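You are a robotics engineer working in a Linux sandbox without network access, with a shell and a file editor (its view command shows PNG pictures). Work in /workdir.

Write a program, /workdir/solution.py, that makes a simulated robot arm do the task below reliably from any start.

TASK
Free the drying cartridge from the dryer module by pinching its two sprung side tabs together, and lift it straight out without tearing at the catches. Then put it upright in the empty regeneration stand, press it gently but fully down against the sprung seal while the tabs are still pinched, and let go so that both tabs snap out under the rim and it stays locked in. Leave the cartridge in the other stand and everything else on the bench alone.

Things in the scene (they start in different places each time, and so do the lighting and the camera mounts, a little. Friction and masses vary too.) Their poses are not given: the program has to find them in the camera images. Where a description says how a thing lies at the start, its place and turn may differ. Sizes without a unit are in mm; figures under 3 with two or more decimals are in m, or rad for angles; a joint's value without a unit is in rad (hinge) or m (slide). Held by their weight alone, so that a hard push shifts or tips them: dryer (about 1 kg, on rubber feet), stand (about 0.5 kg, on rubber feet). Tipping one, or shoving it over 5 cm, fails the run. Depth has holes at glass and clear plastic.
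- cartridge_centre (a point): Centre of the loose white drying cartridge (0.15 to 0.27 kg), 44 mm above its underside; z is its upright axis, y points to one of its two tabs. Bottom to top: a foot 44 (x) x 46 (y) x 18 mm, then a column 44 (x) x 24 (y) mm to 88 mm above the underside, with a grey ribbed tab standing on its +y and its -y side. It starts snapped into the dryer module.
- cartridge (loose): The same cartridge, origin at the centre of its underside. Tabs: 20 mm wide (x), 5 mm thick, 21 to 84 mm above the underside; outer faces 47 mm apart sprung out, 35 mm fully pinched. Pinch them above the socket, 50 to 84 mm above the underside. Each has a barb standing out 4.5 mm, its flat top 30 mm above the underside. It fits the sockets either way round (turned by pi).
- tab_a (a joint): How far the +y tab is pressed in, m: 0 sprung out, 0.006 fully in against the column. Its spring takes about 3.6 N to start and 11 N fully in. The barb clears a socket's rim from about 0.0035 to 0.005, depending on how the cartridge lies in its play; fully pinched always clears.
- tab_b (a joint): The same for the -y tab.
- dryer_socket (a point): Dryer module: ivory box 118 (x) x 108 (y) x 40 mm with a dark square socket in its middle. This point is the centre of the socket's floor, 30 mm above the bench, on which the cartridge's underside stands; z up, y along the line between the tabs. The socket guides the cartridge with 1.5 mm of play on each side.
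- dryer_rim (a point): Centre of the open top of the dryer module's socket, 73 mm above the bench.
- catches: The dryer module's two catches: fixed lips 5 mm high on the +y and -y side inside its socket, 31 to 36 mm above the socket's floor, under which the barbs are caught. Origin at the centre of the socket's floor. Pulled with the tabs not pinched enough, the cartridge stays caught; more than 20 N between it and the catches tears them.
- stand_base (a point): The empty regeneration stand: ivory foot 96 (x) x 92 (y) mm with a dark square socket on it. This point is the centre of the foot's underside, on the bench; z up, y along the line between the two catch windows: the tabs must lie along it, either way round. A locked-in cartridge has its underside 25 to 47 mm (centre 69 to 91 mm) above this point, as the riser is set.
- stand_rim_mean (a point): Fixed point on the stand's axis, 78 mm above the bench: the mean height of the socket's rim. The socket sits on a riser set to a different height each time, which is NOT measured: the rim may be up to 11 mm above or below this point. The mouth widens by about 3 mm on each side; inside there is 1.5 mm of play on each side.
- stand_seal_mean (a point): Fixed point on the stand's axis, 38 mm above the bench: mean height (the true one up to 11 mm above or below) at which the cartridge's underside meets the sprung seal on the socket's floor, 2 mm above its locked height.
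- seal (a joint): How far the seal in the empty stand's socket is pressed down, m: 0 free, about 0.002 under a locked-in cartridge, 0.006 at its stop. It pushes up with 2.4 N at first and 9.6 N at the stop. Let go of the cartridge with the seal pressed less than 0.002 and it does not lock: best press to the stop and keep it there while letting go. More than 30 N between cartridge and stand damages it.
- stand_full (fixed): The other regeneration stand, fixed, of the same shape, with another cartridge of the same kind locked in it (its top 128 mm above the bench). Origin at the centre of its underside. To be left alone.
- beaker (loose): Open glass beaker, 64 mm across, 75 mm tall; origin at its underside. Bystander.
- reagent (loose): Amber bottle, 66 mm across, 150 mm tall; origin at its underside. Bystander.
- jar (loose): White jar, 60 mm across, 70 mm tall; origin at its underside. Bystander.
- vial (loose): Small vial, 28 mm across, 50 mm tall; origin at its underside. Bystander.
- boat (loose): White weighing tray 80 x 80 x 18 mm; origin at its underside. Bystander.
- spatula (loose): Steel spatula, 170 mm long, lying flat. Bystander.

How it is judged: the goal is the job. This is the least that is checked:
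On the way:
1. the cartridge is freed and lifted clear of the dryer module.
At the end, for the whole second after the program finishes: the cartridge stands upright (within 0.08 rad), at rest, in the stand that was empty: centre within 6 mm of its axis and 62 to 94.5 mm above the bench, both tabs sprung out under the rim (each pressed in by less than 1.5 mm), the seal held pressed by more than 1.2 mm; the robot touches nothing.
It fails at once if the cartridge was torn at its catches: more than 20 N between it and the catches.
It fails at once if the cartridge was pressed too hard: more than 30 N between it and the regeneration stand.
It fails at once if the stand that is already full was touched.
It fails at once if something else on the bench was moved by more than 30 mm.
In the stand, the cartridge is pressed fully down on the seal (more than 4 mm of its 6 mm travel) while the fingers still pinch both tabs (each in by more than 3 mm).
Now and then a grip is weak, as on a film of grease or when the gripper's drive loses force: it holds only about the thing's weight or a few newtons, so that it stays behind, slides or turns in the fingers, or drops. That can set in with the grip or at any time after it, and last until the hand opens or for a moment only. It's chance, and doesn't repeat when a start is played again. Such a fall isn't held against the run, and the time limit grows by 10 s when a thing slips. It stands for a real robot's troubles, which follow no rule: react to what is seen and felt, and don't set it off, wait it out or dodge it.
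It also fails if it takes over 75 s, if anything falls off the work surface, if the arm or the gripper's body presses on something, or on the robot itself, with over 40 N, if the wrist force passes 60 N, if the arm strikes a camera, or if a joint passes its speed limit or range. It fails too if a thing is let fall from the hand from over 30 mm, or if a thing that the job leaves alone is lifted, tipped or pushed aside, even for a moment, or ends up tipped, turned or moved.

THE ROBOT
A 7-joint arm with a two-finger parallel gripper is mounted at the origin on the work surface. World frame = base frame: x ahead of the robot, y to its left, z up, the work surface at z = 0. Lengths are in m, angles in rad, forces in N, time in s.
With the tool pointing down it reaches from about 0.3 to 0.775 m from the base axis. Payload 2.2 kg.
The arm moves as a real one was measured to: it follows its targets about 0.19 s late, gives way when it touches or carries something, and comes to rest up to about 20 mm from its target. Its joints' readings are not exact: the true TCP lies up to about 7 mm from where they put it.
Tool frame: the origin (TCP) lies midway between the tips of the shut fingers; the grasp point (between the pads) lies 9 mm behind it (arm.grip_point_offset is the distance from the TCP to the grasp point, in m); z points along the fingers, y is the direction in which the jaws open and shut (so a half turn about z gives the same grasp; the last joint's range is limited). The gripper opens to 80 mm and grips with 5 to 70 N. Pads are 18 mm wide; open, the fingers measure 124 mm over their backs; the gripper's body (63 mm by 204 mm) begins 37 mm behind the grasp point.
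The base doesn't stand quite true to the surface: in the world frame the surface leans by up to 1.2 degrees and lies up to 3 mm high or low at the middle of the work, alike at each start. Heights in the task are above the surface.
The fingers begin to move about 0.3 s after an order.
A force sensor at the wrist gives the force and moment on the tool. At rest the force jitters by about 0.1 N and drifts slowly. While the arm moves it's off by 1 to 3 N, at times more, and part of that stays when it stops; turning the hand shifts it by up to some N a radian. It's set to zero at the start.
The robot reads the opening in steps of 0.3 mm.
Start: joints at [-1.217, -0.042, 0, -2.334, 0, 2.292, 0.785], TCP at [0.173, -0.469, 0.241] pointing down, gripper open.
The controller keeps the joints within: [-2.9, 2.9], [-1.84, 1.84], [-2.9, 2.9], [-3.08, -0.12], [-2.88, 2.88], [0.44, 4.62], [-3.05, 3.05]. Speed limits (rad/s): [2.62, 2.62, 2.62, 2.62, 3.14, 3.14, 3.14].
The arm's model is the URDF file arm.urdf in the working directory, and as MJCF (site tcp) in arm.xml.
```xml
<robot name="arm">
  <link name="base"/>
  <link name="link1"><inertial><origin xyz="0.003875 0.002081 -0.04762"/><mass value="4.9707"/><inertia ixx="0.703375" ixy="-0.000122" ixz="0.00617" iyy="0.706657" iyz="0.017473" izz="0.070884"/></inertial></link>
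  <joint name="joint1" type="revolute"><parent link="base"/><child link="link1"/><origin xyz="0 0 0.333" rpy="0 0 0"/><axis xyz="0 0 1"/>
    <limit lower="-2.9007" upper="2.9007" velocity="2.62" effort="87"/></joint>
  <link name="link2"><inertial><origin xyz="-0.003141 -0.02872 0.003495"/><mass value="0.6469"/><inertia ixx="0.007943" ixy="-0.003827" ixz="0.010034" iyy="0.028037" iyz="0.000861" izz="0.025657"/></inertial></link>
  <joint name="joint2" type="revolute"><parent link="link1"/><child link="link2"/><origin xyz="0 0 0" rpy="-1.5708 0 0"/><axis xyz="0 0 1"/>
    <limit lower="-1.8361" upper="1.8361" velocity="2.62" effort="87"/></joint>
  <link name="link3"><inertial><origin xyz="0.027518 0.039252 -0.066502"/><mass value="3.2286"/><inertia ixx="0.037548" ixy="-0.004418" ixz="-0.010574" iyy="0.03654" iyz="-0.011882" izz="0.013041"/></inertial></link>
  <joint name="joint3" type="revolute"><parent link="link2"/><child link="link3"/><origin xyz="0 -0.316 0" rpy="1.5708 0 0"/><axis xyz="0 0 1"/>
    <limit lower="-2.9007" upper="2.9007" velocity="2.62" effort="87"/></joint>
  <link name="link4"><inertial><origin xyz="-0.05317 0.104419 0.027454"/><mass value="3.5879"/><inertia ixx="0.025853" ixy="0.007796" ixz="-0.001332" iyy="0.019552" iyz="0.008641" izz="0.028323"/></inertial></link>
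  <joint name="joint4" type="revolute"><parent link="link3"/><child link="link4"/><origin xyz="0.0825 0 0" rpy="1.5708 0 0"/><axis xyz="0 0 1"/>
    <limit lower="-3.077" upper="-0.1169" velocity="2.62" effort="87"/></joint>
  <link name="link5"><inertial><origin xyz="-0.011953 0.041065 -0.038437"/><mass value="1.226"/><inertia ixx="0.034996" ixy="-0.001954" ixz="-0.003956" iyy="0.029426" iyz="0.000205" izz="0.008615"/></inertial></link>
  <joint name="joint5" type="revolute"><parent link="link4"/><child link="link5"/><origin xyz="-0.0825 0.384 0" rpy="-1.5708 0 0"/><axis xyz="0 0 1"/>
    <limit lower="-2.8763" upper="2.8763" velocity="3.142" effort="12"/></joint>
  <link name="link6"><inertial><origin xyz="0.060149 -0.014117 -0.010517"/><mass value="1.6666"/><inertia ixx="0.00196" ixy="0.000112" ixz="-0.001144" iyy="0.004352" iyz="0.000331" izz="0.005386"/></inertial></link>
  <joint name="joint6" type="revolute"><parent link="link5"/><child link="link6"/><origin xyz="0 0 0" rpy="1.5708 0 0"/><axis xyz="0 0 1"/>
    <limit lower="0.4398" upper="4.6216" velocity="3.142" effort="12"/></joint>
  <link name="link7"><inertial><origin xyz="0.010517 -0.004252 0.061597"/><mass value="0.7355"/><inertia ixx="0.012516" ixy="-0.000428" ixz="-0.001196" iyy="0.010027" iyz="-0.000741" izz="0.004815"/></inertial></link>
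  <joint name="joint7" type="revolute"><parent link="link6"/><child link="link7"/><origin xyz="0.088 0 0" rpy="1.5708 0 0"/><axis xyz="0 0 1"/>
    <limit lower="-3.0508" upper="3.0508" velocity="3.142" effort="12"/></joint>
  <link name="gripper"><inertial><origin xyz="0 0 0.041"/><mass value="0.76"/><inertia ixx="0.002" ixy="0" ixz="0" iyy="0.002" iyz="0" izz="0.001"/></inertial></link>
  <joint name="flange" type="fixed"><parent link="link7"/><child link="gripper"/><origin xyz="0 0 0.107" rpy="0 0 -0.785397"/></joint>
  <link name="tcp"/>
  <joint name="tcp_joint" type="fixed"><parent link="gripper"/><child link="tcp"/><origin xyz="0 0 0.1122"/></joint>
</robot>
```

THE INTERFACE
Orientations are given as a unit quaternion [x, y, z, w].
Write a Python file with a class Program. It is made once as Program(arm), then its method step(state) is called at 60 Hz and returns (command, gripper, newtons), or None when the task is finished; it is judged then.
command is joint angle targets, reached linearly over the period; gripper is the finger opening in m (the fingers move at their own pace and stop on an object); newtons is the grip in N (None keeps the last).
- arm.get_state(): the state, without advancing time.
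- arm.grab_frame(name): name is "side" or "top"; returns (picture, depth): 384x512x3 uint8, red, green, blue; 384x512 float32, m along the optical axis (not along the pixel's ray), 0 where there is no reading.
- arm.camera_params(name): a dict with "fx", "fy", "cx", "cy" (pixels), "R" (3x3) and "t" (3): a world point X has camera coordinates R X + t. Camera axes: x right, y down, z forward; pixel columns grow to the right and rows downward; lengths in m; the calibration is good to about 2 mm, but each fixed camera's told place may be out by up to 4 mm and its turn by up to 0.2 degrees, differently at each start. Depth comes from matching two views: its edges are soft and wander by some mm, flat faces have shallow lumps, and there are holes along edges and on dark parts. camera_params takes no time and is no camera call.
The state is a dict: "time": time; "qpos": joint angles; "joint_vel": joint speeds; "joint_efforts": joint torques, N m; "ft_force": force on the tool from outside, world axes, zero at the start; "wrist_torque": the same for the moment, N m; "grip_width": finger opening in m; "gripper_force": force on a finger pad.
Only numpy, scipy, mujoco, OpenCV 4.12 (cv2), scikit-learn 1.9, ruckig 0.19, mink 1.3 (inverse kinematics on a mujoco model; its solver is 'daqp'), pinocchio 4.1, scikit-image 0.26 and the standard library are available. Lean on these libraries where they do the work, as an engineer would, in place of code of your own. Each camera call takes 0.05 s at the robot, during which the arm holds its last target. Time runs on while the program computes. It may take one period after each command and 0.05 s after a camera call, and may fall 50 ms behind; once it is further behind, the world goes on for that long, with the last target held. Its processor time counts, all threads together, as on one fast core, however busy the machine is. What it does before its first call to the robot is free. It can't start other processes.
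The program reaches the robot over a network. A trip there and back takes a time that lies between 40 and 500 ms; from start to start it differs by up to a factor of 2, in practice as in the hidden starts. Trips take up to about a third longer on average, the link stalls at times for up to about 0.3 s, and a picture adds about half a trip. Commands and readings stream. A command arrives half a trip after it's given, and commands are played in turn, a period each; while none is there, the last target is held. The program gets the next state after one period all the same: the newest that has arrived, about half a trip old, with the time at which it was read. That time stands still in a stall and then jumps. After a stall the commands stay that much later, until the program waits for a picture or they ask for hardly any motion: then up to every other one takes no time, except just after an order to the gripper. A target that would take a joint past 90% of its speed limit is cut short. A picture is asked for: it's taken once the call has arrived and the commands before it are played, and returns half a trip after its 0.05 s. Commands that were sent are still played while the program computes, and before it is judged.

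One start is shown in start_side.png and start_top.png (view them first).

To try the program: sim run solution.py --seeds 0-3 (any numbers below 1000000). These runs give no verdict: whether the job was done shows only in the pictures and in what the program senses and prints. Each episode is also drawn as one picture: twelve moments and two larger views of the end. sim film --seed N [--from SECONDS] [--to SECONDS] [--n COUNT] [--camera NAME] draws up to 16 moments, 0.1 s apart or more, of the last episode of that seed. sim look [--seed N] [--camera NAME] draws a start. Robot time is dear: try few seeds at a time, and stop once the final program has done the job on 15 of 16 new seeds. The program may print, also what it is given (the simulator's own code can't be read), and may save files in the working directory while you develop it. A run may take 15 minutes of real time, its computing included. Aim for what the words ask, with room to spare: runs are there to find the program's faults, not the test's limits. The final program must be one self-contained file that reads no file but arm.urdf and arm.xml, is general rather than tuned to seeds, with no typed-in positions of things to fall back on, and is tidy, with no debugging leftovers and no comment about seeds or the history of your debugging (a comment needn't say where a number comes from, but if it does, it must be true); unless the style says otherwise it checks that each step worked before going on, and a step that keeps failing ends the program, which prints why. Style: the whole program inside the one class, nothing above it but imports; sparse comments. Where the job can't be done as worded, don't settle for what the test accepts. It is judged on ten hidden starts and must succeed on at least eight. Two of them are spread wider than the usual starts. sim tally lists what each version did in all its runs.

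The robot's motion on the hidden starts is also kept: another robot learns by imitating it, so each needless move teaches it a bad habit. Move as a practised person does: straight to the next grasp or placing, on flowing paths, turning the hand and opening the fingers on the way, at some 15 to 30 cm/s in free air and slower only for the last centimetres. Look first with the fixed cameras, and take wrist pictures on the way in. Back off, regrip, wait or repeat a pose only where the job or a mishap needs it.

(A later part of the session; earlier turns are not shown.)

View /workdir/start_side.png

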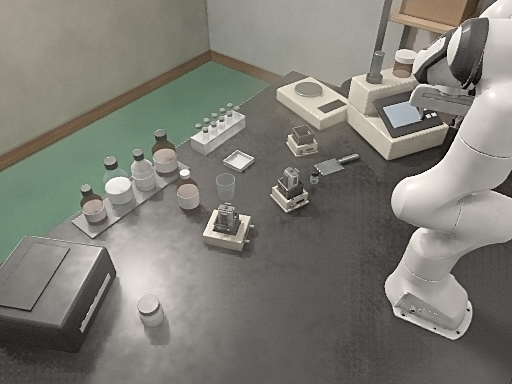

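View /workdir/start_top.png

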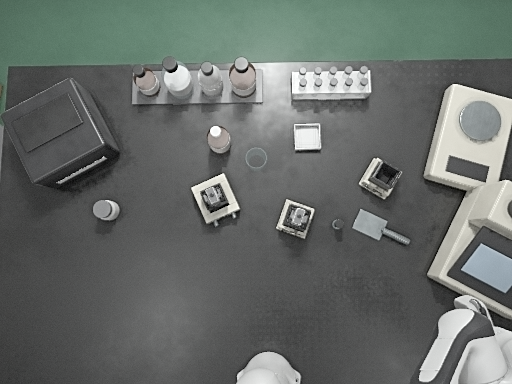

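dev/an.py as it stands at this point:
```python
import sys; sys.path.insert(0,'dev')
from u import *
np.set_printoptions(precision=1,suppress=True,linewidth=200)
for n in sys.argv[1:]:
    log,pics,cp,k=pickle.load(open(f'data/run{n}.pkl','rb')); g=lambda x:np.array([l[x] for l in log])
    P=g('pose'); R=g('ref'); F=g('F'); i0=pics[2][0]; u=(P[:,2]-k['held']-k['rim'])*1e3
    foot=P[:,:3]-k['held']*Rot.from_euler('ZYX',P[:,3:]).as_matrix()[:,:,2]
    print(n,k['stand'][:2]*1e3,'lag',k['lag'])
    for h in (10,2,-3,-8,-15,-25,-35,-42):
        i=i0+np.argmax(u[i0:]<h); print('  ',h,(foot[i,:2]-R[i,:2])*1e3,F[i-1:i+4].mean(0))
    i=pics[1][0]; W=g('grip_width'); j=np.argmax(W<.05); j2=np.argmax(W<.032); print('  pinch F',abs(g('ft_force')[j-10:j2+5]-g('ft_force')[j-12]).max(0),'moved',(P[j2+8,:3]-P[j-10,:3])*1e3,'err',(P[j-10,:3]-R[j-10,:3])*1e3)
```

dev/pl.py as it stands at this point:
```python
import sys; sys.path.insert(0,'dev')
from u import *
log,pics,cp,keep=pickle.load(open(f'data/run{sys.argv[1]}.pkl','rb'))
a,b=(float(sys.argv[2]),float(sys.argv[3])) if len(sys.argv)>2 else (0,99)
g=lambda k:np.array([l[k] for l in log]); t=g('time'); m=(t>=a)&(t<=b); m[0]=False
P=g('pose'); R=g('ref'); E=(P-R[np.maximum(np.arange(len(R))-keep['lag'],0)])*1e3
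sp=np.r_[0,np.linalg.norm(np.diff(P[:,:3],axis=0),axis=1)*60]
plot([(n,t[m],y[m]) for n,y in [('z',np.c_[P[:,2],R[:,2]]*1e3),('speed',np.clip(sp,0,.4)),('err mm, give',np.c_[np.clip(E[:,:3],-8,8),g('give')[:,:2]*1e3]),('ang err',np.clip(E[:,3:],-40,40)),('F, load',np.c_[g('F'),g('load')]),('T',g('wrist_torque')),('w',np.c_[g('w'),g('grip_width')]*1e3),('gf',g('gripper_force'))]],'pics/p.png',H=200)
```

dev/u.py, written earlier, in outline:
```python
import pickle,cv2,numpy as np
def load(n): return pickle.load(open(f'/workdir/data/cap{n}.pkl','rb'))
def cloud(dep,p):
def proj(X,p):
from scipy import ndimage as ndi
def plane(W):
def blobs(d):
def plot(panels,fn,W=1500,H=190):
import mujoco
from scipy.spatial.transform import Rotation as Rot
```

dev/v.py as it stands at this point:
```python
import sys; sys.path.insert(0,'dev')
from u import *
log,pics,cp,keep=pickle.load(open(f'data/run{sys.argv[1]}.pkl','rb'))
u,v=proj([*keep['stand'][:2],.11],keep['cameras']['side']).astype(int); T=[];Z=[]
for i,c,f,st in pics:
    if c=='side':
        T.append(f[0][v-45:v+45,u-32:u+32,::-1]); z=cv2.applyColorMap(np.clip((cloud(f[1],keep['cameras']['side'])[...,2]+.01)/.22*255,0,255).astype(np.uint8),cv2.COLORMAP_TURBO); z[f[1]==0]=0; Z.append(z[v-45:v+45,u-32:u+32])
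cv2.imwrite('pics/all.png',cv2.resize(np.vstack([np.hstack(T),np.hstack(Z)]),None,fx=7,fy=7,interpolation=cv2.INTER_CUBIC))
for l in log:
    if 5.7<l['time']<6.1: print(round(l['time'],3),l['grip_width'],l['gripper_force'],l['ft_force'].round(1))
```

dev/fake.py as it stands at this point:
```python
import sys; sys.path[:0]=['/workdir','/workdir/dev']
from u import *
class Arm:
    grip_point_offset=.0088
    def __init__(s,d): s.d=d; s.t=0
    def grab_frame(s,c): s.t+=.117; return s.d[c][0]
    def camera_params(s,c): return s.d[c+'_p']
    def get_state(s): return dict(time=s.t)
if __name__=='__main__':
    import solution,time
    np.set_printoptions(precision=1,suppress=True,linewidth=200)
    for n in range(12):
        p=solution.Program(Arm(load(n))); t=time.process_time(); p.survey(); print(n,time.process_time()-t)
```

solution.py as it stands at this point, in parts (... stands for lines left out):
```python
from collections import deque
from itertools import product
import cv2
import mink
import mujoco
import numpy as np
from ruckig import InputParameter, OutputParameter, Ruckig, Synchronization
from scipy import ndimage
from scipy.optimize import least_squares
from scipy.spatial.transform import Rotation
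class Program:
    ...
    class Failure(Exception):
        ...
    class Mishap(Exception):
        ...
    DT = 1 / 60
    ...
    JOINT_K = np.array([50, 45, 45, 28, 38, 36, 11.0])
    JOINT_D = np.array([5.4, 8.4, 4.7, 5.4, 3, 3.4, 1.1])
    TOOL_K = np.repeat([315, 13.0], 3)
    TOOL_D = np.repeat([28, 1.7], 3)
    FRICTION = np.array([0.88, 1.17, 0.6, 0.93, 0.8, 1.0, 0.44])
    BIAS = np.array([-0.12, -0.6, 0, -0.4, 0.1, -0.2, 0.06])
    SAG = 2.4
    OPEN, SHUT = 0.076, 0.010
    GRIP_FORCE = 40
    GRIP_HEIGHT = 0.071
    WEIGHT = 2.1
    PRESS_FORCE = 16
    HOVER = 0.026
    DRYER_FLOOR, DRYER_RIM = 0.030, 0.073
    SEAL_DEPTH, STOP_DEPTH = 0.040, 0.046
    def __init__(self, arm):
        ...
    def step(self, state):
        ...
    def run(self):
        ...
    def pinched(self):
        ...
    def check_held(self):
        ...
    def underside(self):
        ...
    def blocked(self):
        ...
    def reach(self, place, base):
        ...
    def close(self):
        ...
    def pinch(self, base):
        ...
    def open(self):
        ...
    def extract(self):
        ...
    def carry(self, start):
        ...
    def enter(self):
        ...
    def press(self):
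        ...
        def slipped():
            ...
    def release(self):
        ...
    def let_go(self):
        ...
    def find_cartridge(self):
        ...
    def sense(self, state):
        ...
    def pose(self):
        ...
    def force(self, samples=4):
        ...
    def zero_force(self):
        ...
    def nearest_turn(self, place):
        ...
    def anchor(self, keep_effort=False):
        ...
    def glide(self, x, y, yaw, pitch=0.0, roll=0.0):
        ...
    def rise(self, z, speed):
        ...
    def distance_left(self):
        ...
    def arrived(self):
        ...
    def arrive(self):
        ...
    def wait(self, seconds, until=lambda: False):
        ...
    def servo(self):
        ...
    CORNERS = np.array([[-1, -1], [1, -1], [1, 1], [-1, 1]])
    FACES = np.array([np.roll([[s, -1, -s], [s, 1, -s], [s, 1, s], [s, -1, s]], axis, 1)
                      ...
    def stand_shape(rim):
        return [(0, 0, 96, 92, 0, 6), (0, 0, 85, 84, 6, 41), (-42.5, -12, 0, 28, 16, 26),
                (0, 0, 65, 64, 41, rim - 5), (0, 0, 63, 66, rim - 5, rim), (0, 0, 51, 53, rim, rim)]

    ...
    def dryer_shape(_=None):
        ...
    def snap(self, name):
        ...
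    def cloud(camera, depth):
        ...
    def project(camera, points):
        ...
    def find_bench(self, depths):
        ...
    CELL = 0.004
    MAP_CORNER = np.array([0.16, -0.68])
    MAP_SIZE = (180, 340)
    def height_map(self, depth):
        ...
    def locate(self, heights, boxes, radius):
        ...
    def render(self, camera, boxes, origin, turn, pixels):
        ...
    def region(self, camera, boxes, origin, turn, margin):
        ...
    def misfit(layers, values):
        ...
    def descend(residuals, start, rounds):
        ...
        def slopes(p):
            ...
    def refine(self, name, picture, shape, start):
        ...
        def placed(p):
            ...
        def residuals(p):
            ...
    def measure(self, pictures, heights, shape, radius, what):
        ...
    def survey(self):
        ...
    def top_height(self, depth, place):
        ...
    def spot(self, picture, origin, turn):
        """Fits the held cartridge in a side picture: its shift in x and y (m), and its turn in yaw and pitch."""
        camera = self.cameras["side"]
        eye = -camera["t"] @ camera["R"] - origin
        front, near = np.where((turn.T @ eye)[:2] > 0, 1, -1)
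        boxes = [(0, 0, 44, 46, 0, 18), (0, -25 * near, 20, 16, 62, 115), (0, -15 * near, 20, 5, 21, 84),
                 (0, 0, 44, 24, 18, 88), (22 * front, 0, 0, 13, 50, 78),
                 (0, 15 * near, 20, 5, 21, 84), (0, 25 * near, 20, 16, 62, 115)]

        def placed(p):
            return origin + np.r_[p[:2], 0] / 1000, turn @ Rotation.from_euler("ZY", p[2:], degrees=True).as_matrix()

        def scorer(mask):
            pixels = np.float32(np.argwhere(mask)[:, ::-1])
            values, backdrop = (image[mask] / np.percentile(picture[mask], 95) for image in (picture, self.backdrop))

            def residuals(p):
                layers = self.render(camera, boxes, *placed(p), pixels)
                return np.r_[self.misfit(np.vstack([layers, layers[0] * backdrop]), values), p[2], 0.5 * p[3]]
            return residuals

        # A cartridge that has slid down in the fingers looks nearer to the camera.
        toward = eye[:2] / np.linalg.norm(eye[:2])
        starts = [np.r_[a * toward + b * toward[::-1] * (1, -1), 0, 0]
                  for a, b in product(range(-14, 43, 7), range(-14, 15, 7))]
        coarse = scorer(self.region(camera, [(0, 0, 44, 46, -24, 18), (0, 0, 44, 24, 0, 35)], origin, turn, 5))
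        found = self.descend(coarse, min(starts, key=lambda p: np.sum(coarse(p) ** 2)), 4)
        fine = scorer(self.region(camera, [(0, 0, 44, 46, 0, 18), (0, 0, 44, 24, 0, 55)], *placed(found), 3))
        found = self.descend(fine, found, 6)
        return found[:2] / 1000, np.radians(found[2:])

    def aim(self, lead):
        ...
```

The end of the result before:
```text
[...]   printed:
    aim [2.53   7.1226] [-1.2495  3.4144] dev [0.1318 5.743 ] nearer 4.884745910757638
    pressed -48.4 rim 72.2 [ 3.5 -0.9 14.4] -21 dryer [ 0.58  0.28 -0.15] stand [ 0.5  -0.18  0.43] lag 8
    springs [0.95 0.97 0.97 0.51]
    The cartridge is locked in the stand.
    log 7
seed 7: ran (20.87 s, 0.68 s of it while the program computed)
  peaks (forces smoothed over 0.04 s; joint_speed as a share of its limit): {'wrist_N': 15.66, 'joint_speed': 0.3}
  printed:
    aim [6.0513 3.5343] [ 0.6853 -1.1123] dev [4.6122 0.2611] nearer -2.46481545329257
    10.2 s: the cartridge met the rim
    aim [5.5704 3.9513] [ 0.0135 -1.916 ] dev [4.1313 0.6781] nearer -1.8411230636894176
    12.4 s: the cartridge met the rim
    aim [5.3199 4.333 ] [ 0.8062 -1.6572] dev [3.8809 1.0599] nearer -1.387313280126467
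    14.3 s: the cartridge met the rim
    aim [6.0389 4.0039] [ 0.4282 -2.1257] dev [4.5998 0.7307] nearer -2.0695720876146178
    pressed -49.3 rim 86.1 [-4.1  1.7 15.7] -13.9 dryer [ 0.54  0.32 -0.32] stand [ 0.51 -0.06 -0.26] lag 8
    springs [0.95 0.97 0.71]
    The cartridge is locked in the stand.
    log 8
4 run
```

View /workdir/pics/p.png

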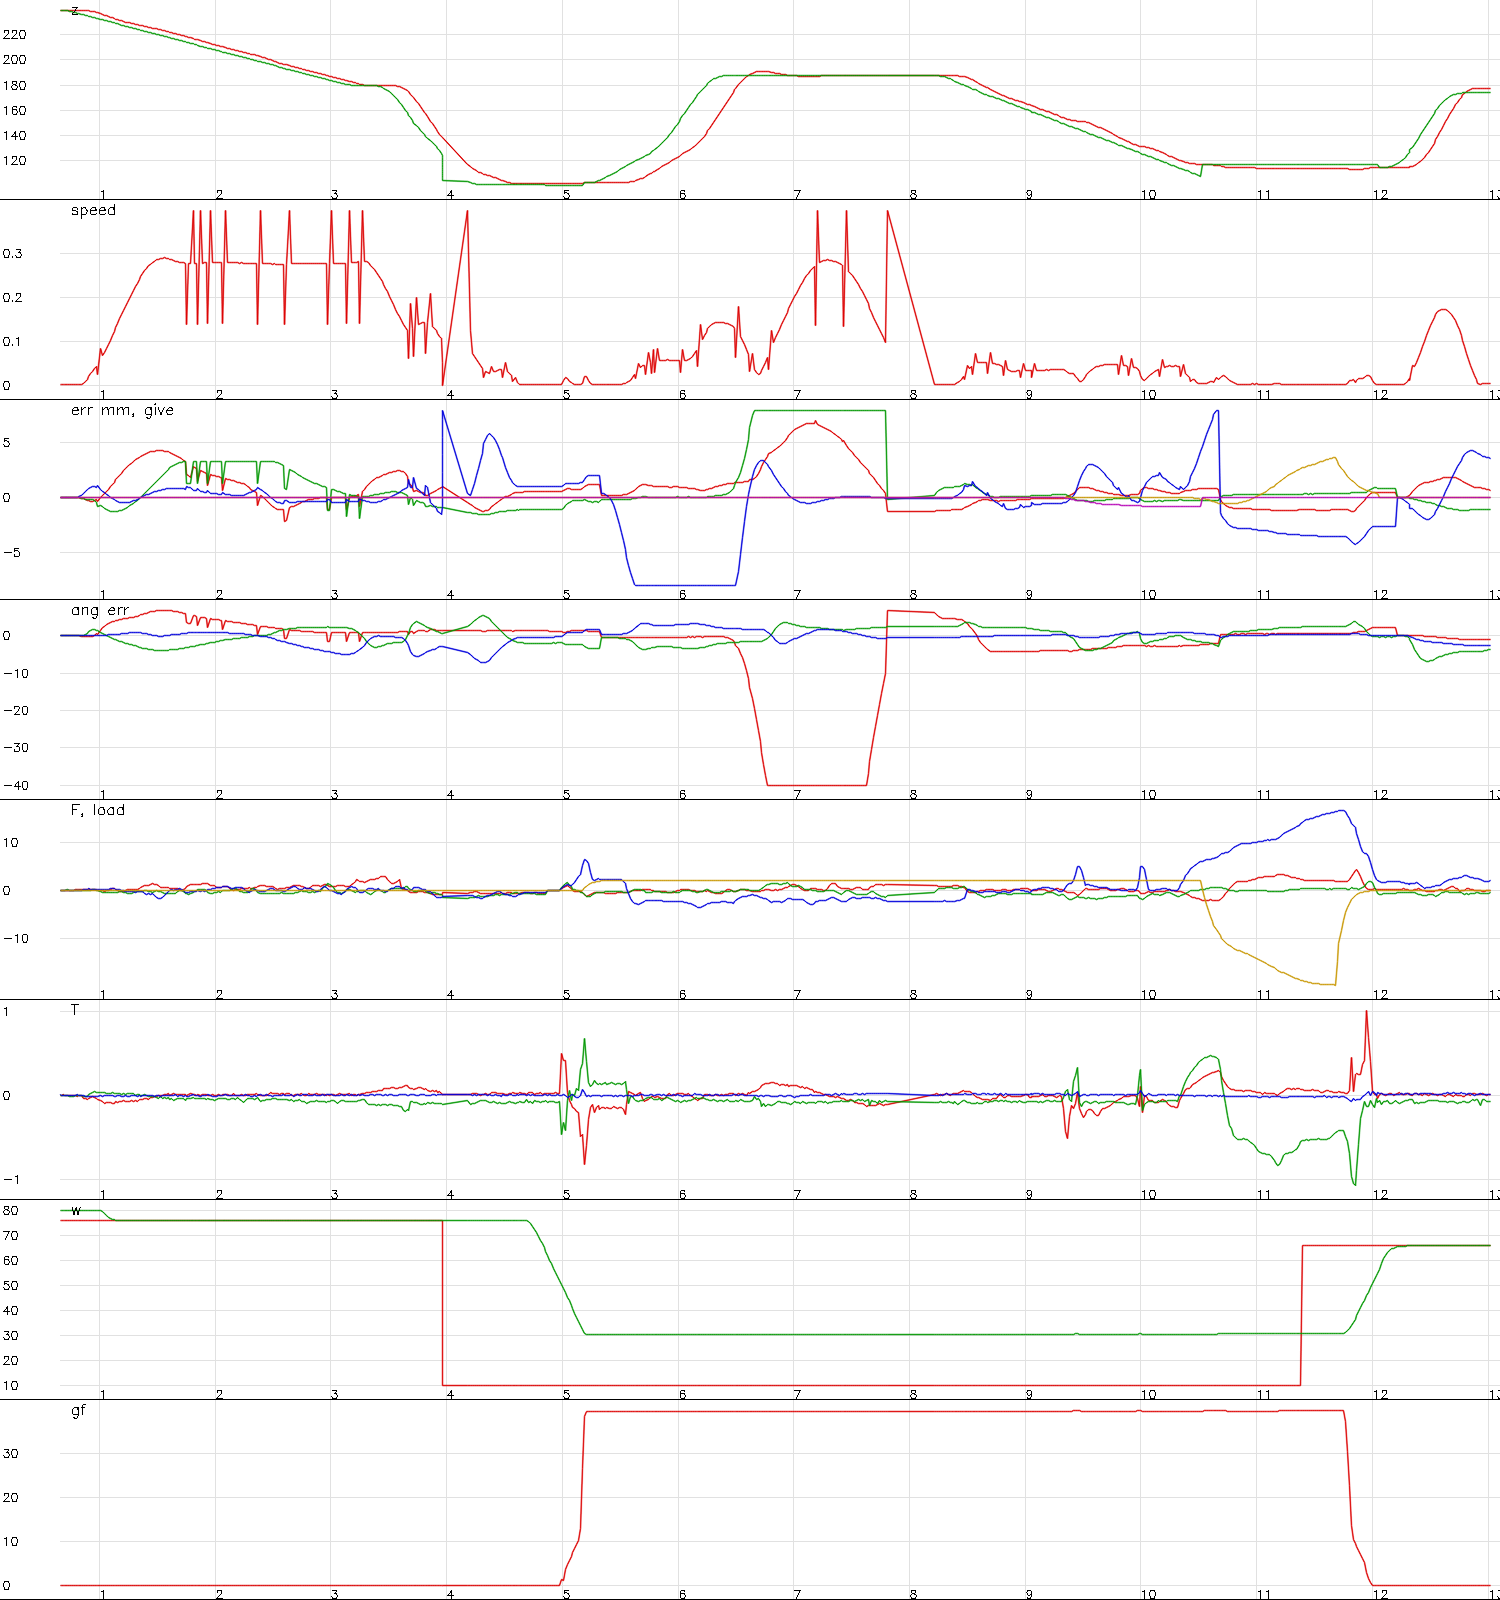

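```bash
cd /workdir; python dev/an.py 5 6 7; python dev/pl.py 8 8.5 19; cat > dev/v.py <<'E'
import sys; sys.path.insert(0,'dev')
from u import *
T=[]
for n in sys.argv[1:]:
  log,pics,cp,keep=pickle.load(open(f'data/run{n}.pkl','rb'))
  u,v=proj([*keep['stand'][:2],.11],keep['cameras']['side']).astype(int)
  for i,c,f,st in pics[1:3]:
    cr=f[0][v-35:v+50,u-30:u+30,::-1]; T.append((255*(cr/cr.max())**.8).astype(np.uint8))
cv2.imwrite('pics/all.png',cv2.resize(np.vstack([np.hstack(T[::2]),np.hstack(T[1::2])]),None,fx=7,fy=7,interpolation=cv2.INTER_CUBIC))
E
python dev/v.py 8 7 5 1
```

View /workdir/pics/p.png

View /workdir/pics/all.png

```text
5 [470.  -97.9] lag 9
   10 [-0.4  0.1] [ 0.  -0.7 -0.3]
   2 [-0.3  0.2] [ 0.  -0.8  0.1]
   -3 [-0.2  0.2] [ 0.  -0.6  0.4]
   -8 [0.1 0.2] [-0.4 -1.7  1.4]
   -15 [ 0.8 -0.3] [ 0.4 -1.6  0.6]
   -25 [ 0.2 -0. ] [ 0.  -1.2  0.1]
   -35 [ 0.6 -0.3] [-0.1 -0.6  0.3]
   -42 [ 0.6 -0.2] [-0.7 -0.7  2.8]
  pinch F [2.  2.1 9.9] moved [0.7 0.7 1. ] err [ 0.5 -1.1  1. ]
6 [ 586.9 -307.8] lag 9
   10 [-1.1  0.4] [-0.5 -0.2 -0.6]
   2 [-1.   0.5] [-0.3 -0.  -0.2]
   -3 [-0.7  0.4] [-0.4 -0.3 -0.2]
   -8 [-0.2  0.3] [-0.  -0.1 -0.4]
   -15 [-0.   0.3] [-0.2  0.  -0.6]
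   -25 [-0.   0.4] [-0.3 -0.1 -0.3]
   -35 [0.3 0.5] [-0.5 -0.7 -0.2]
   -42 [0.6 0.4] [-1.1 -0.   3. ]
  pinch F [3.  4.8 7.8] moved [0.7 0.9 1.7] err [ 0.4 -1.5 -0.9]
7 [ 497.5 -181.1] lag 8
   10 [ 1.9 -0.7] [-0.8 -0.9 -0.6]
   2 [ 1.8 -0.3] [-0.2 -0.6 -0.1]
   -3 [2.7 0.8] [-0.4 -0.7 -0.4]
   -8 [3.3 1.4] [-0.1 -0.5 -0.2]
   -15 [3.5 1.3] [-0.5 -0.1  0.2]
   -25 [3.1 1.3] [-0.4  0.5  0.3]
   -35 [3.9 1.6] [0.5 0.4 0.9]
   -42 [4.5 1.9] [-0.   1.1  3. ]
  pinch F [1.4 0.6 5.9] moved [0.1 0.2 0.9] err [ 0.1  0.  -3. ]
```

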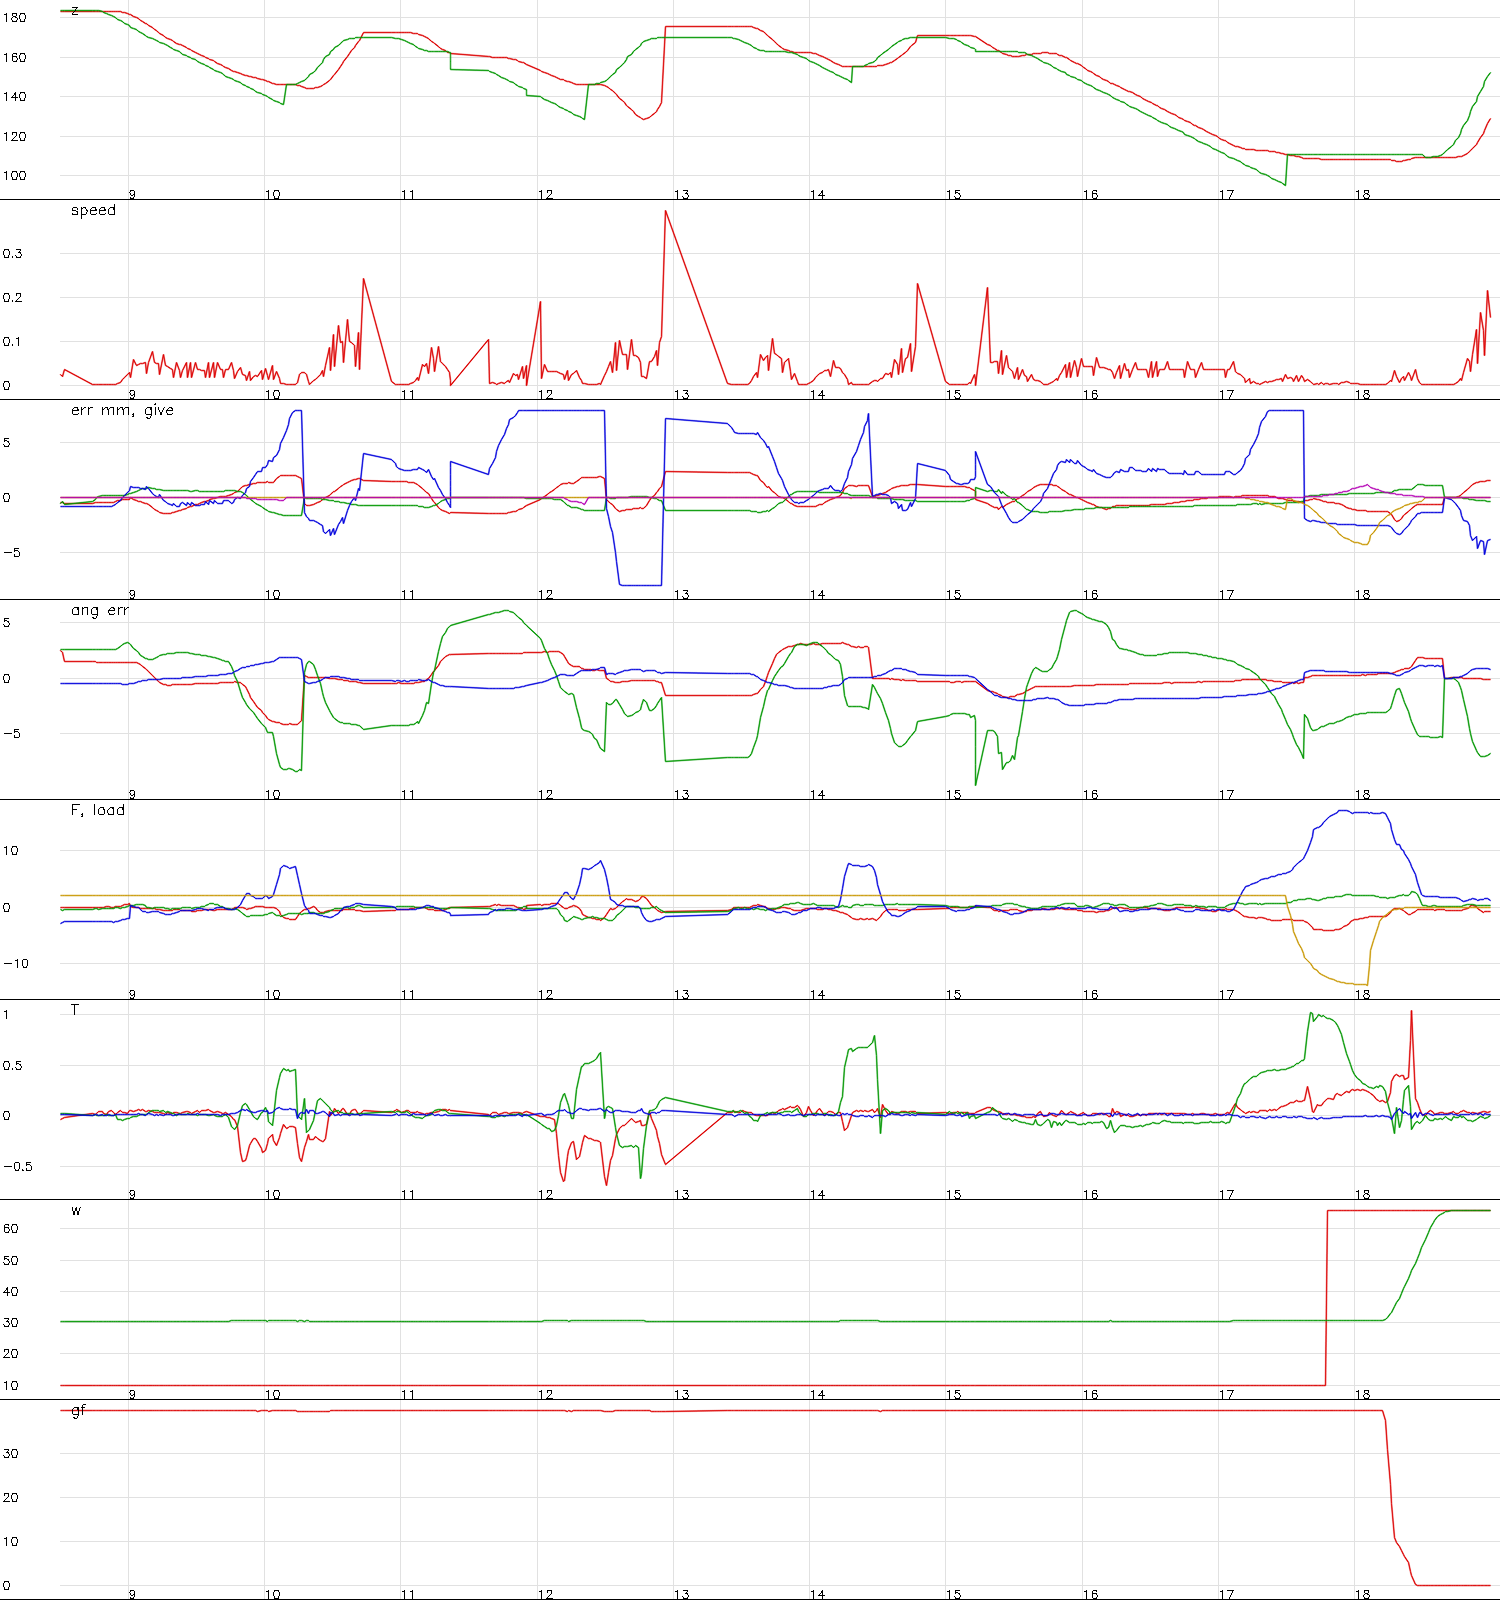

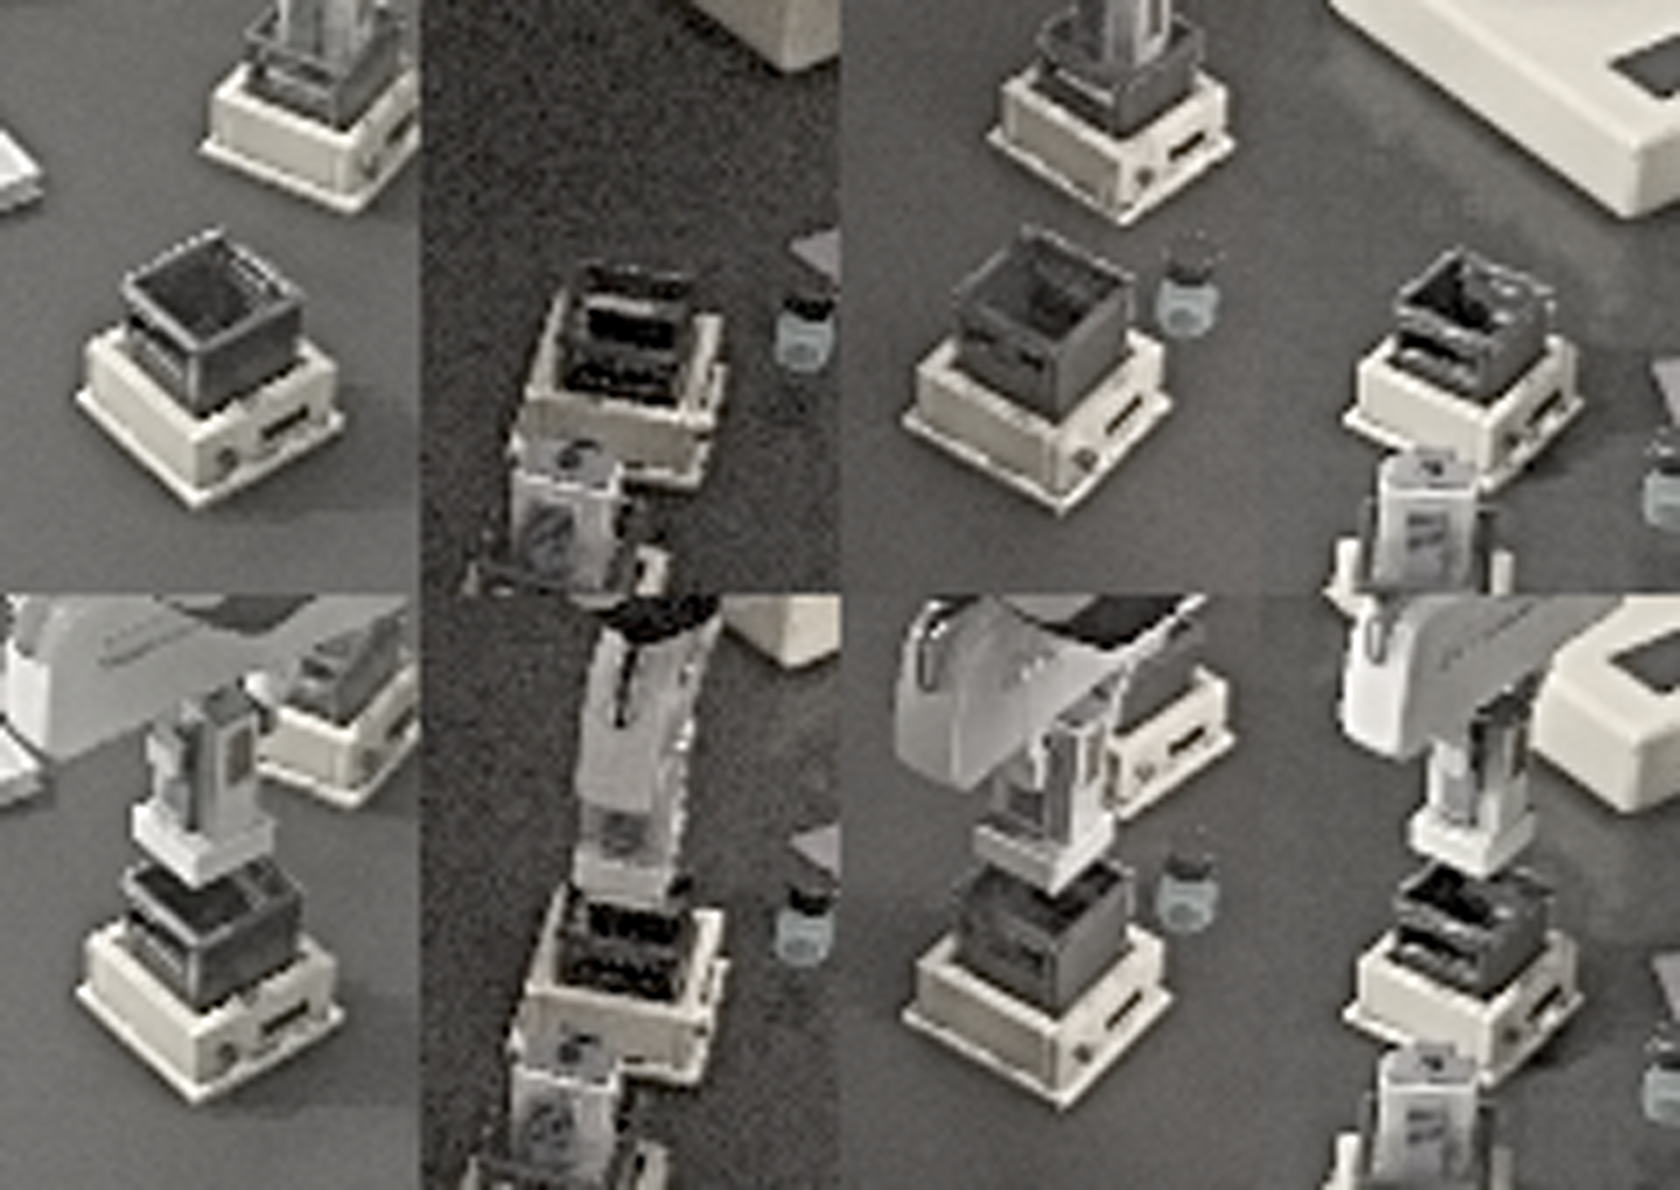

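```bash
cd /workdir; python - <<'E'
s=open('solution.py').read()
s=s.replace("""[(0, 0, 96, 92, 0, 6), (0, 0, 85, 84, 6, 41), (-42.5, -12, 0, 28, 16, 26),
                (0, 0, 65, 64, 41, rim - 5),""","""[(0, 0, 96, 92, -2.5, 4), (0, 0, 85, 84, 4, 39.5), (-42.5, -12, 0, 28, 14.5, 24.5),
                (0, 0, 65, 64, 39.5, rim - 5),""")
s=s.replace("(0, 25 * near, 20, 16, 62, 115)]","(0, 25 * near, 20, 16, 62, 115), (0, 0, 45, 200, 108, 170)]")
s=s.replace("p[2], 0.5 * p[3]]","2 * p[2:]]")
open('solution.py','w').write(s)
E
cat > dev/off.py <<'E'
from fake import *
import solution,io,contextlib
np.set_printoptions(precision=1,suppress=True,linewidth=200)
def prep(n):
    log,pics,cp,k=pickle.load(open(f'data/run{n}.pkl','rb'))
    d={'top':[pics[0][2]],'side':[pics[1][2]],'top_p':cp['top'],'side_p':cp['side']}; a=Arm(d); a.get_state=lambda:pics[1][3]
    p=solution.Program(a); p.sense(pics[1][3]); p.survey(); return p,a,log,pics,k
if __name__=='__main__':
  T=[]
  for n in sys.argv[1:]:
    p,a,log,pics,k=prep(n); g=lambda x:np.array([l[x] for l in log]); p.held=k['held']
    i0,_,f,st=pics[2]; p.sense(st); pic=cv2.GaussianBlur(f[0].astype(np.float32).mean(axis=2),(0,0),.6)
    pose=p.pose(); R=Rot.from_euler('ZYX',pose[3:]).as_matrix(); o=pose[:3]-p.held*R[:,2]
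    last={}; rn=p.misfit; rg=p.render
    def mf(L,v): last['v']=v; last['r']=rn(L,v); return last['r']
    def rd(*a): last['px']=a[-1]; return rg(*a)
    p.misfit=mf; p.render=rd
    s2,a2=p.spot(pic,o,R@Rot.from_euler('Y',.12).as_matrix())
    s3,a3=p.spot(pic,o+[0,0,.02],R)
    sh,ang=p.spot(pic,o,R)
    P=g('pose'); foot=P[:,:3]-k['held']*Rot.from_euler('ZYX',P[:,3:]).as_matrix()[:,:,2]; u=foot[:,2]-p.rim; i=i0+np.argmax(u[i0:]<-.033)
    print(n,'rim %.1f'%(p.rim*1e3),'bottom %.1f'%(u[i0:].min()*1e3),np.degrees(ang),'foot-aim',(foot[i,:2]-p.stand_seen[:2]+sh)*1e3,'F',g('F')[i-12:i].mean(0),'| pitched -6.9:',np.degrees(a2),(s2-sh)*1e3,'slid20',(s3-sh)*1e3)
    px=last['px']; uu,v=(px-px.min(0)).astype(int).T; im=np.zeros((3,50,36)); r=last['r']; r=np.sign(r)*np.sqrt(np.expm1(r**2))*.12
    im[0,v,uu]=last['v']; im[1,v,uu]=last['v']-r; im[2,v,uu]=.5+2*r; T.append(np.vstack(im))
    Tq=g('wrist_torque'); Fq=g('ft_force'); j=i0+np.argmax(u[i0:]<.006); m=np.arange(j,len(u))[g('gripper_force')[j:]>35]; Tq=Tq[m]-Tq[j-8:j].mean(0); Fq=Fq[m]-Fq[j-8:j].mean(0)
    A=np.concatenate([np.c_[0*Fq[:,0],Fq[:,2],-Fq[:,1]],np.c_[-Fq[:,2],0*Fq[:,0],Fq[:,0]]]); print('    lever',np.linalg.lstsq(A,np.r_[Tq[:,0],Tq[:,1]])[0]*1e3)
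  cv2.imwrite('pics/all.png',cv2.resize(np.clip(np.hstack(T)*220,0,255).astype(np.uint8),None,fx=5,fy=5,interpolation=cv2.INTER_CUBIC))
E
export OMP_NUM_THREADS=1 OPENBLAS_NUM_THREADS=1; python dev/off.py 1 2 3 4 5 6 7 8
```

View /workdir/pics/all.png

```text
1 rim 81.3 bottom -48.6 [ 0.5 -0.4] foot-aim [0.9 0.6] F [ 1.  -1.5  0.7] | pitched -6.9: [ 0.5 -1.1] [-2.5  0.2] slid20 [-14.8  23.9]
    lever [ -12.8  -14.6 -253.7]
2 rim 75.5 bottom -47.3 [-1.5  1.8] foot-aim [-0.8  1.2] F [-0.2 -0.1 -0.2] | pitched -6.9: [ 0.5 -2.1] [-1.   0.2] slid20 [-11.9  17.6]
    lever [  -6.5   13.  -199.8]
3 rim 77.9 bottom -44.8 [ 0.4 -0.2] foot-aim [-0.4  2.1] F [ 0.2  0.1 -0.5] | pitched -6.9: [ 0.1 -0.6] [-2.3  2.4] slid20 [-15.   22.5]
    lever [ -21.8   -7.1 -194.4]
4 rim 81.8 bottom -46.6 [0.2 0. ] foot-aim [-0.9  2. ] F [0.2 0.2 0.1] | pitched -6.9: [ 0.5 -1.9] [-2.8  0.7] slid20 [-13.1  24.4]
    lever [   0.2   26.  -187.2]
5 rim 87.6 bottom -47.1 [-0.5  0.6] foot-aim [-0.2  0.7] F [-0.4 -1.2  1.7] | pitched -6.9: [ 1.3 -2.9] [-2.   0.3] slid20 [-11.   18.8]
    lever [   3.7   -6.7 -208.4]
6 rim 77.5 bottom -46.6 [0.2 0.4] foot-aim [-0.6  1.9] F [-0.6 -0.3 -0.2] | pitched -6.9: [-0.6  0.1] [-1.9  2.1] slid20 [-14.9  24.1]
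    lever [  -2.7   19.3 -204.4]
7 rim 70.8 bottom -47.6 [ 1. -0.] foot-aim [ 4.3 -3.4] F [-0.   0.3  0.5] | pitched -6.9: [ 0.3 -1.3] [-3.6 -1. ] slid20 [-12.2  20.8]
    lever [  -3.4    2.7 -230.7]
8 rim 84.9 bottom -49.1 [ 0.2 -0.2] foot-aim [ 0.4 -3. ] F [-0.   0.3 -0.6] | pitched -6.9: [ 0.  -0.5] [-1.8  1.5] slid20 [-13.3  18. ]
    lever [ -18.8   -6.5 -182.1]
```

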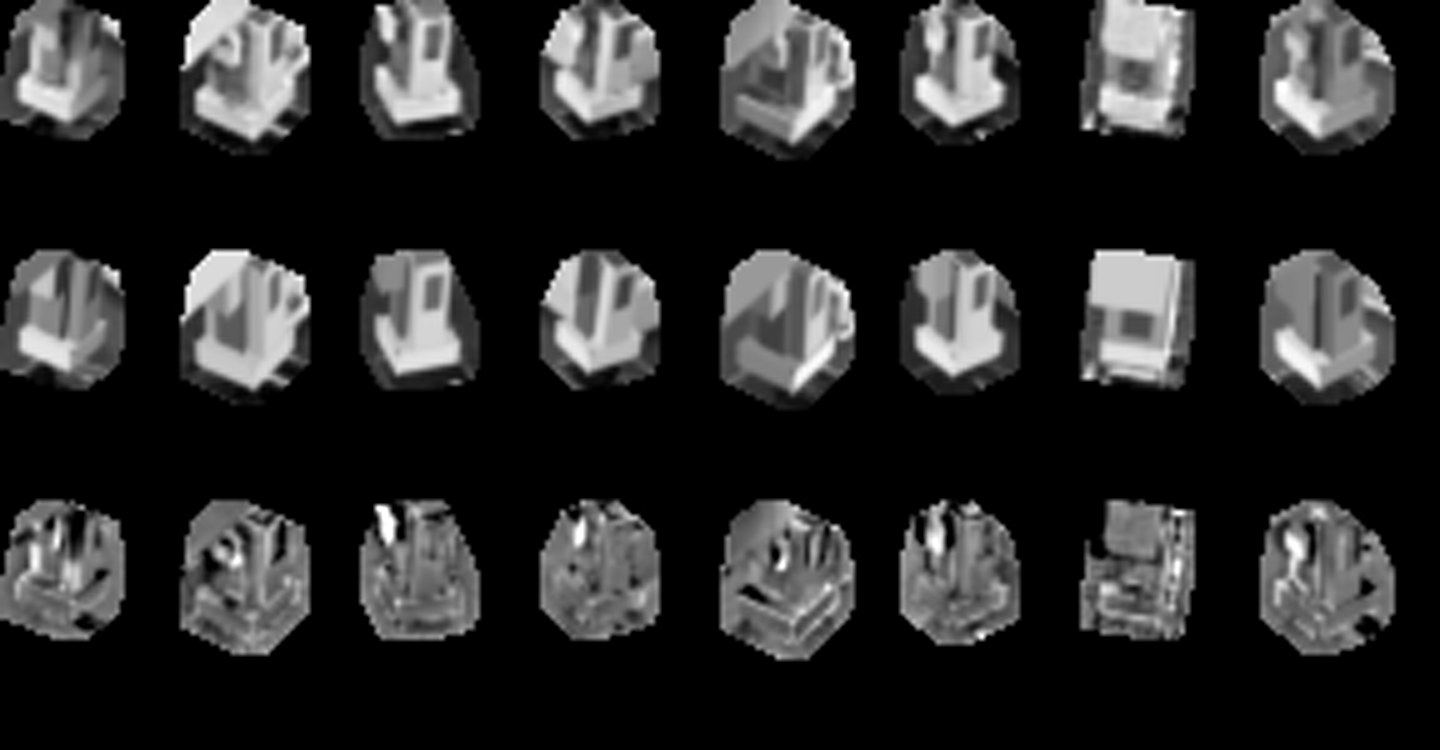

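```bash
cd /workdir; cat > dev/land.py <<'E'
from off import *
T=[];PL=[]
for n in sys.argv[1:]:
    p,a,log,pics,k=prep(n); p.held=k['held']; cam=p.cameras['side']
    i0,_,f,st=pics[2]; p.sense(st); pic=cv2.GaussianBlur(f[0].astype(np.float32).mean(axis=2),(0,0),.6)
    pose=p.pose(); R=Rot.from_euler('ZYX',pose[3:]).as_matrix(); o=pose[:3]-p.held*R[:,2]; sh,ang=p.spot(pic,o,R); print(n,sh*1e3); o=o+np.r_[sh,0]
    eye=-cam['t']@cam['R']-o; tw=np.r_[eye[:2],0]/np.linalg.norm(eye[:2]); front,near=np.where((R.T@eye)[:2]>0,1,-1)
    B=[(0,0,44,46,0,18),(0,-25*near,20,16,62,115),(0,-15*near,20,5,21,84),(0,0,44,24,18,88),(22*front,0,0,13,50,78),(0,15*near,20,5,21,84),(0,25*near,20,16,62,115),(0,0,45,200,108,170)]
    A=np.arange(-15,15.1,1); C=[]
    for boxes,top in ((B,55),(B[:-1],55),(B,25),(B[:-1],25)):
        mask=p.region(cam,[(0,0,44,46,0,18),(0,0,44,24,0,top)],o,R,3); px=np.float32(np.argwhere(mask)[:,::-1]); sc=np.percentile(pic[mask],95); c=[]
        for x in A:
            L=p.render(cam,boxes,o+tw*x/1e3,R,px); c.append(np.sum(p.misfit(np.vstack([L,L[0]*p.backdrop[mask]/sc]),pic[mask]/sc)**2))
        C.append(np.array(c)-min(c))
    PL.append((n,A,np.array(C).T))
    u,v=proj(o,cam).astype(int); cr=pic[v-30:v+14,u-14:u+14]; im=cv2.cvtColor(cv2.resize(np.uint8(255*cr/cr.max()),None,fx=14,fy=14,interpolation=cv2.INTER_CUBIC),8)
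    for z in (0,18):
        Q=(proj(np.c_[p.CORNERS*(22,23),[z]*4]@R.T/1e3+o,cam)-(u-14,v-30)+.5)*14; cv2.polylines(im,[Q.astype(np.int32)],True,(0,0,255))
    T.append(im)
plot(PL,'pics/p.png',W=392*len(T),H=150); cv2.imwrite('pics/all.png',np.vstack([np.hstack(T),cv2.imread('pics/p.png')]))
E
python dev/land.py 7 8 2 5
```

View /workdir/pics/all.png

```text
7 [7.6 2.4]
8 [5.5 3.6]
2 [-1.2  2.4]
5 [3.2 5.7]
```

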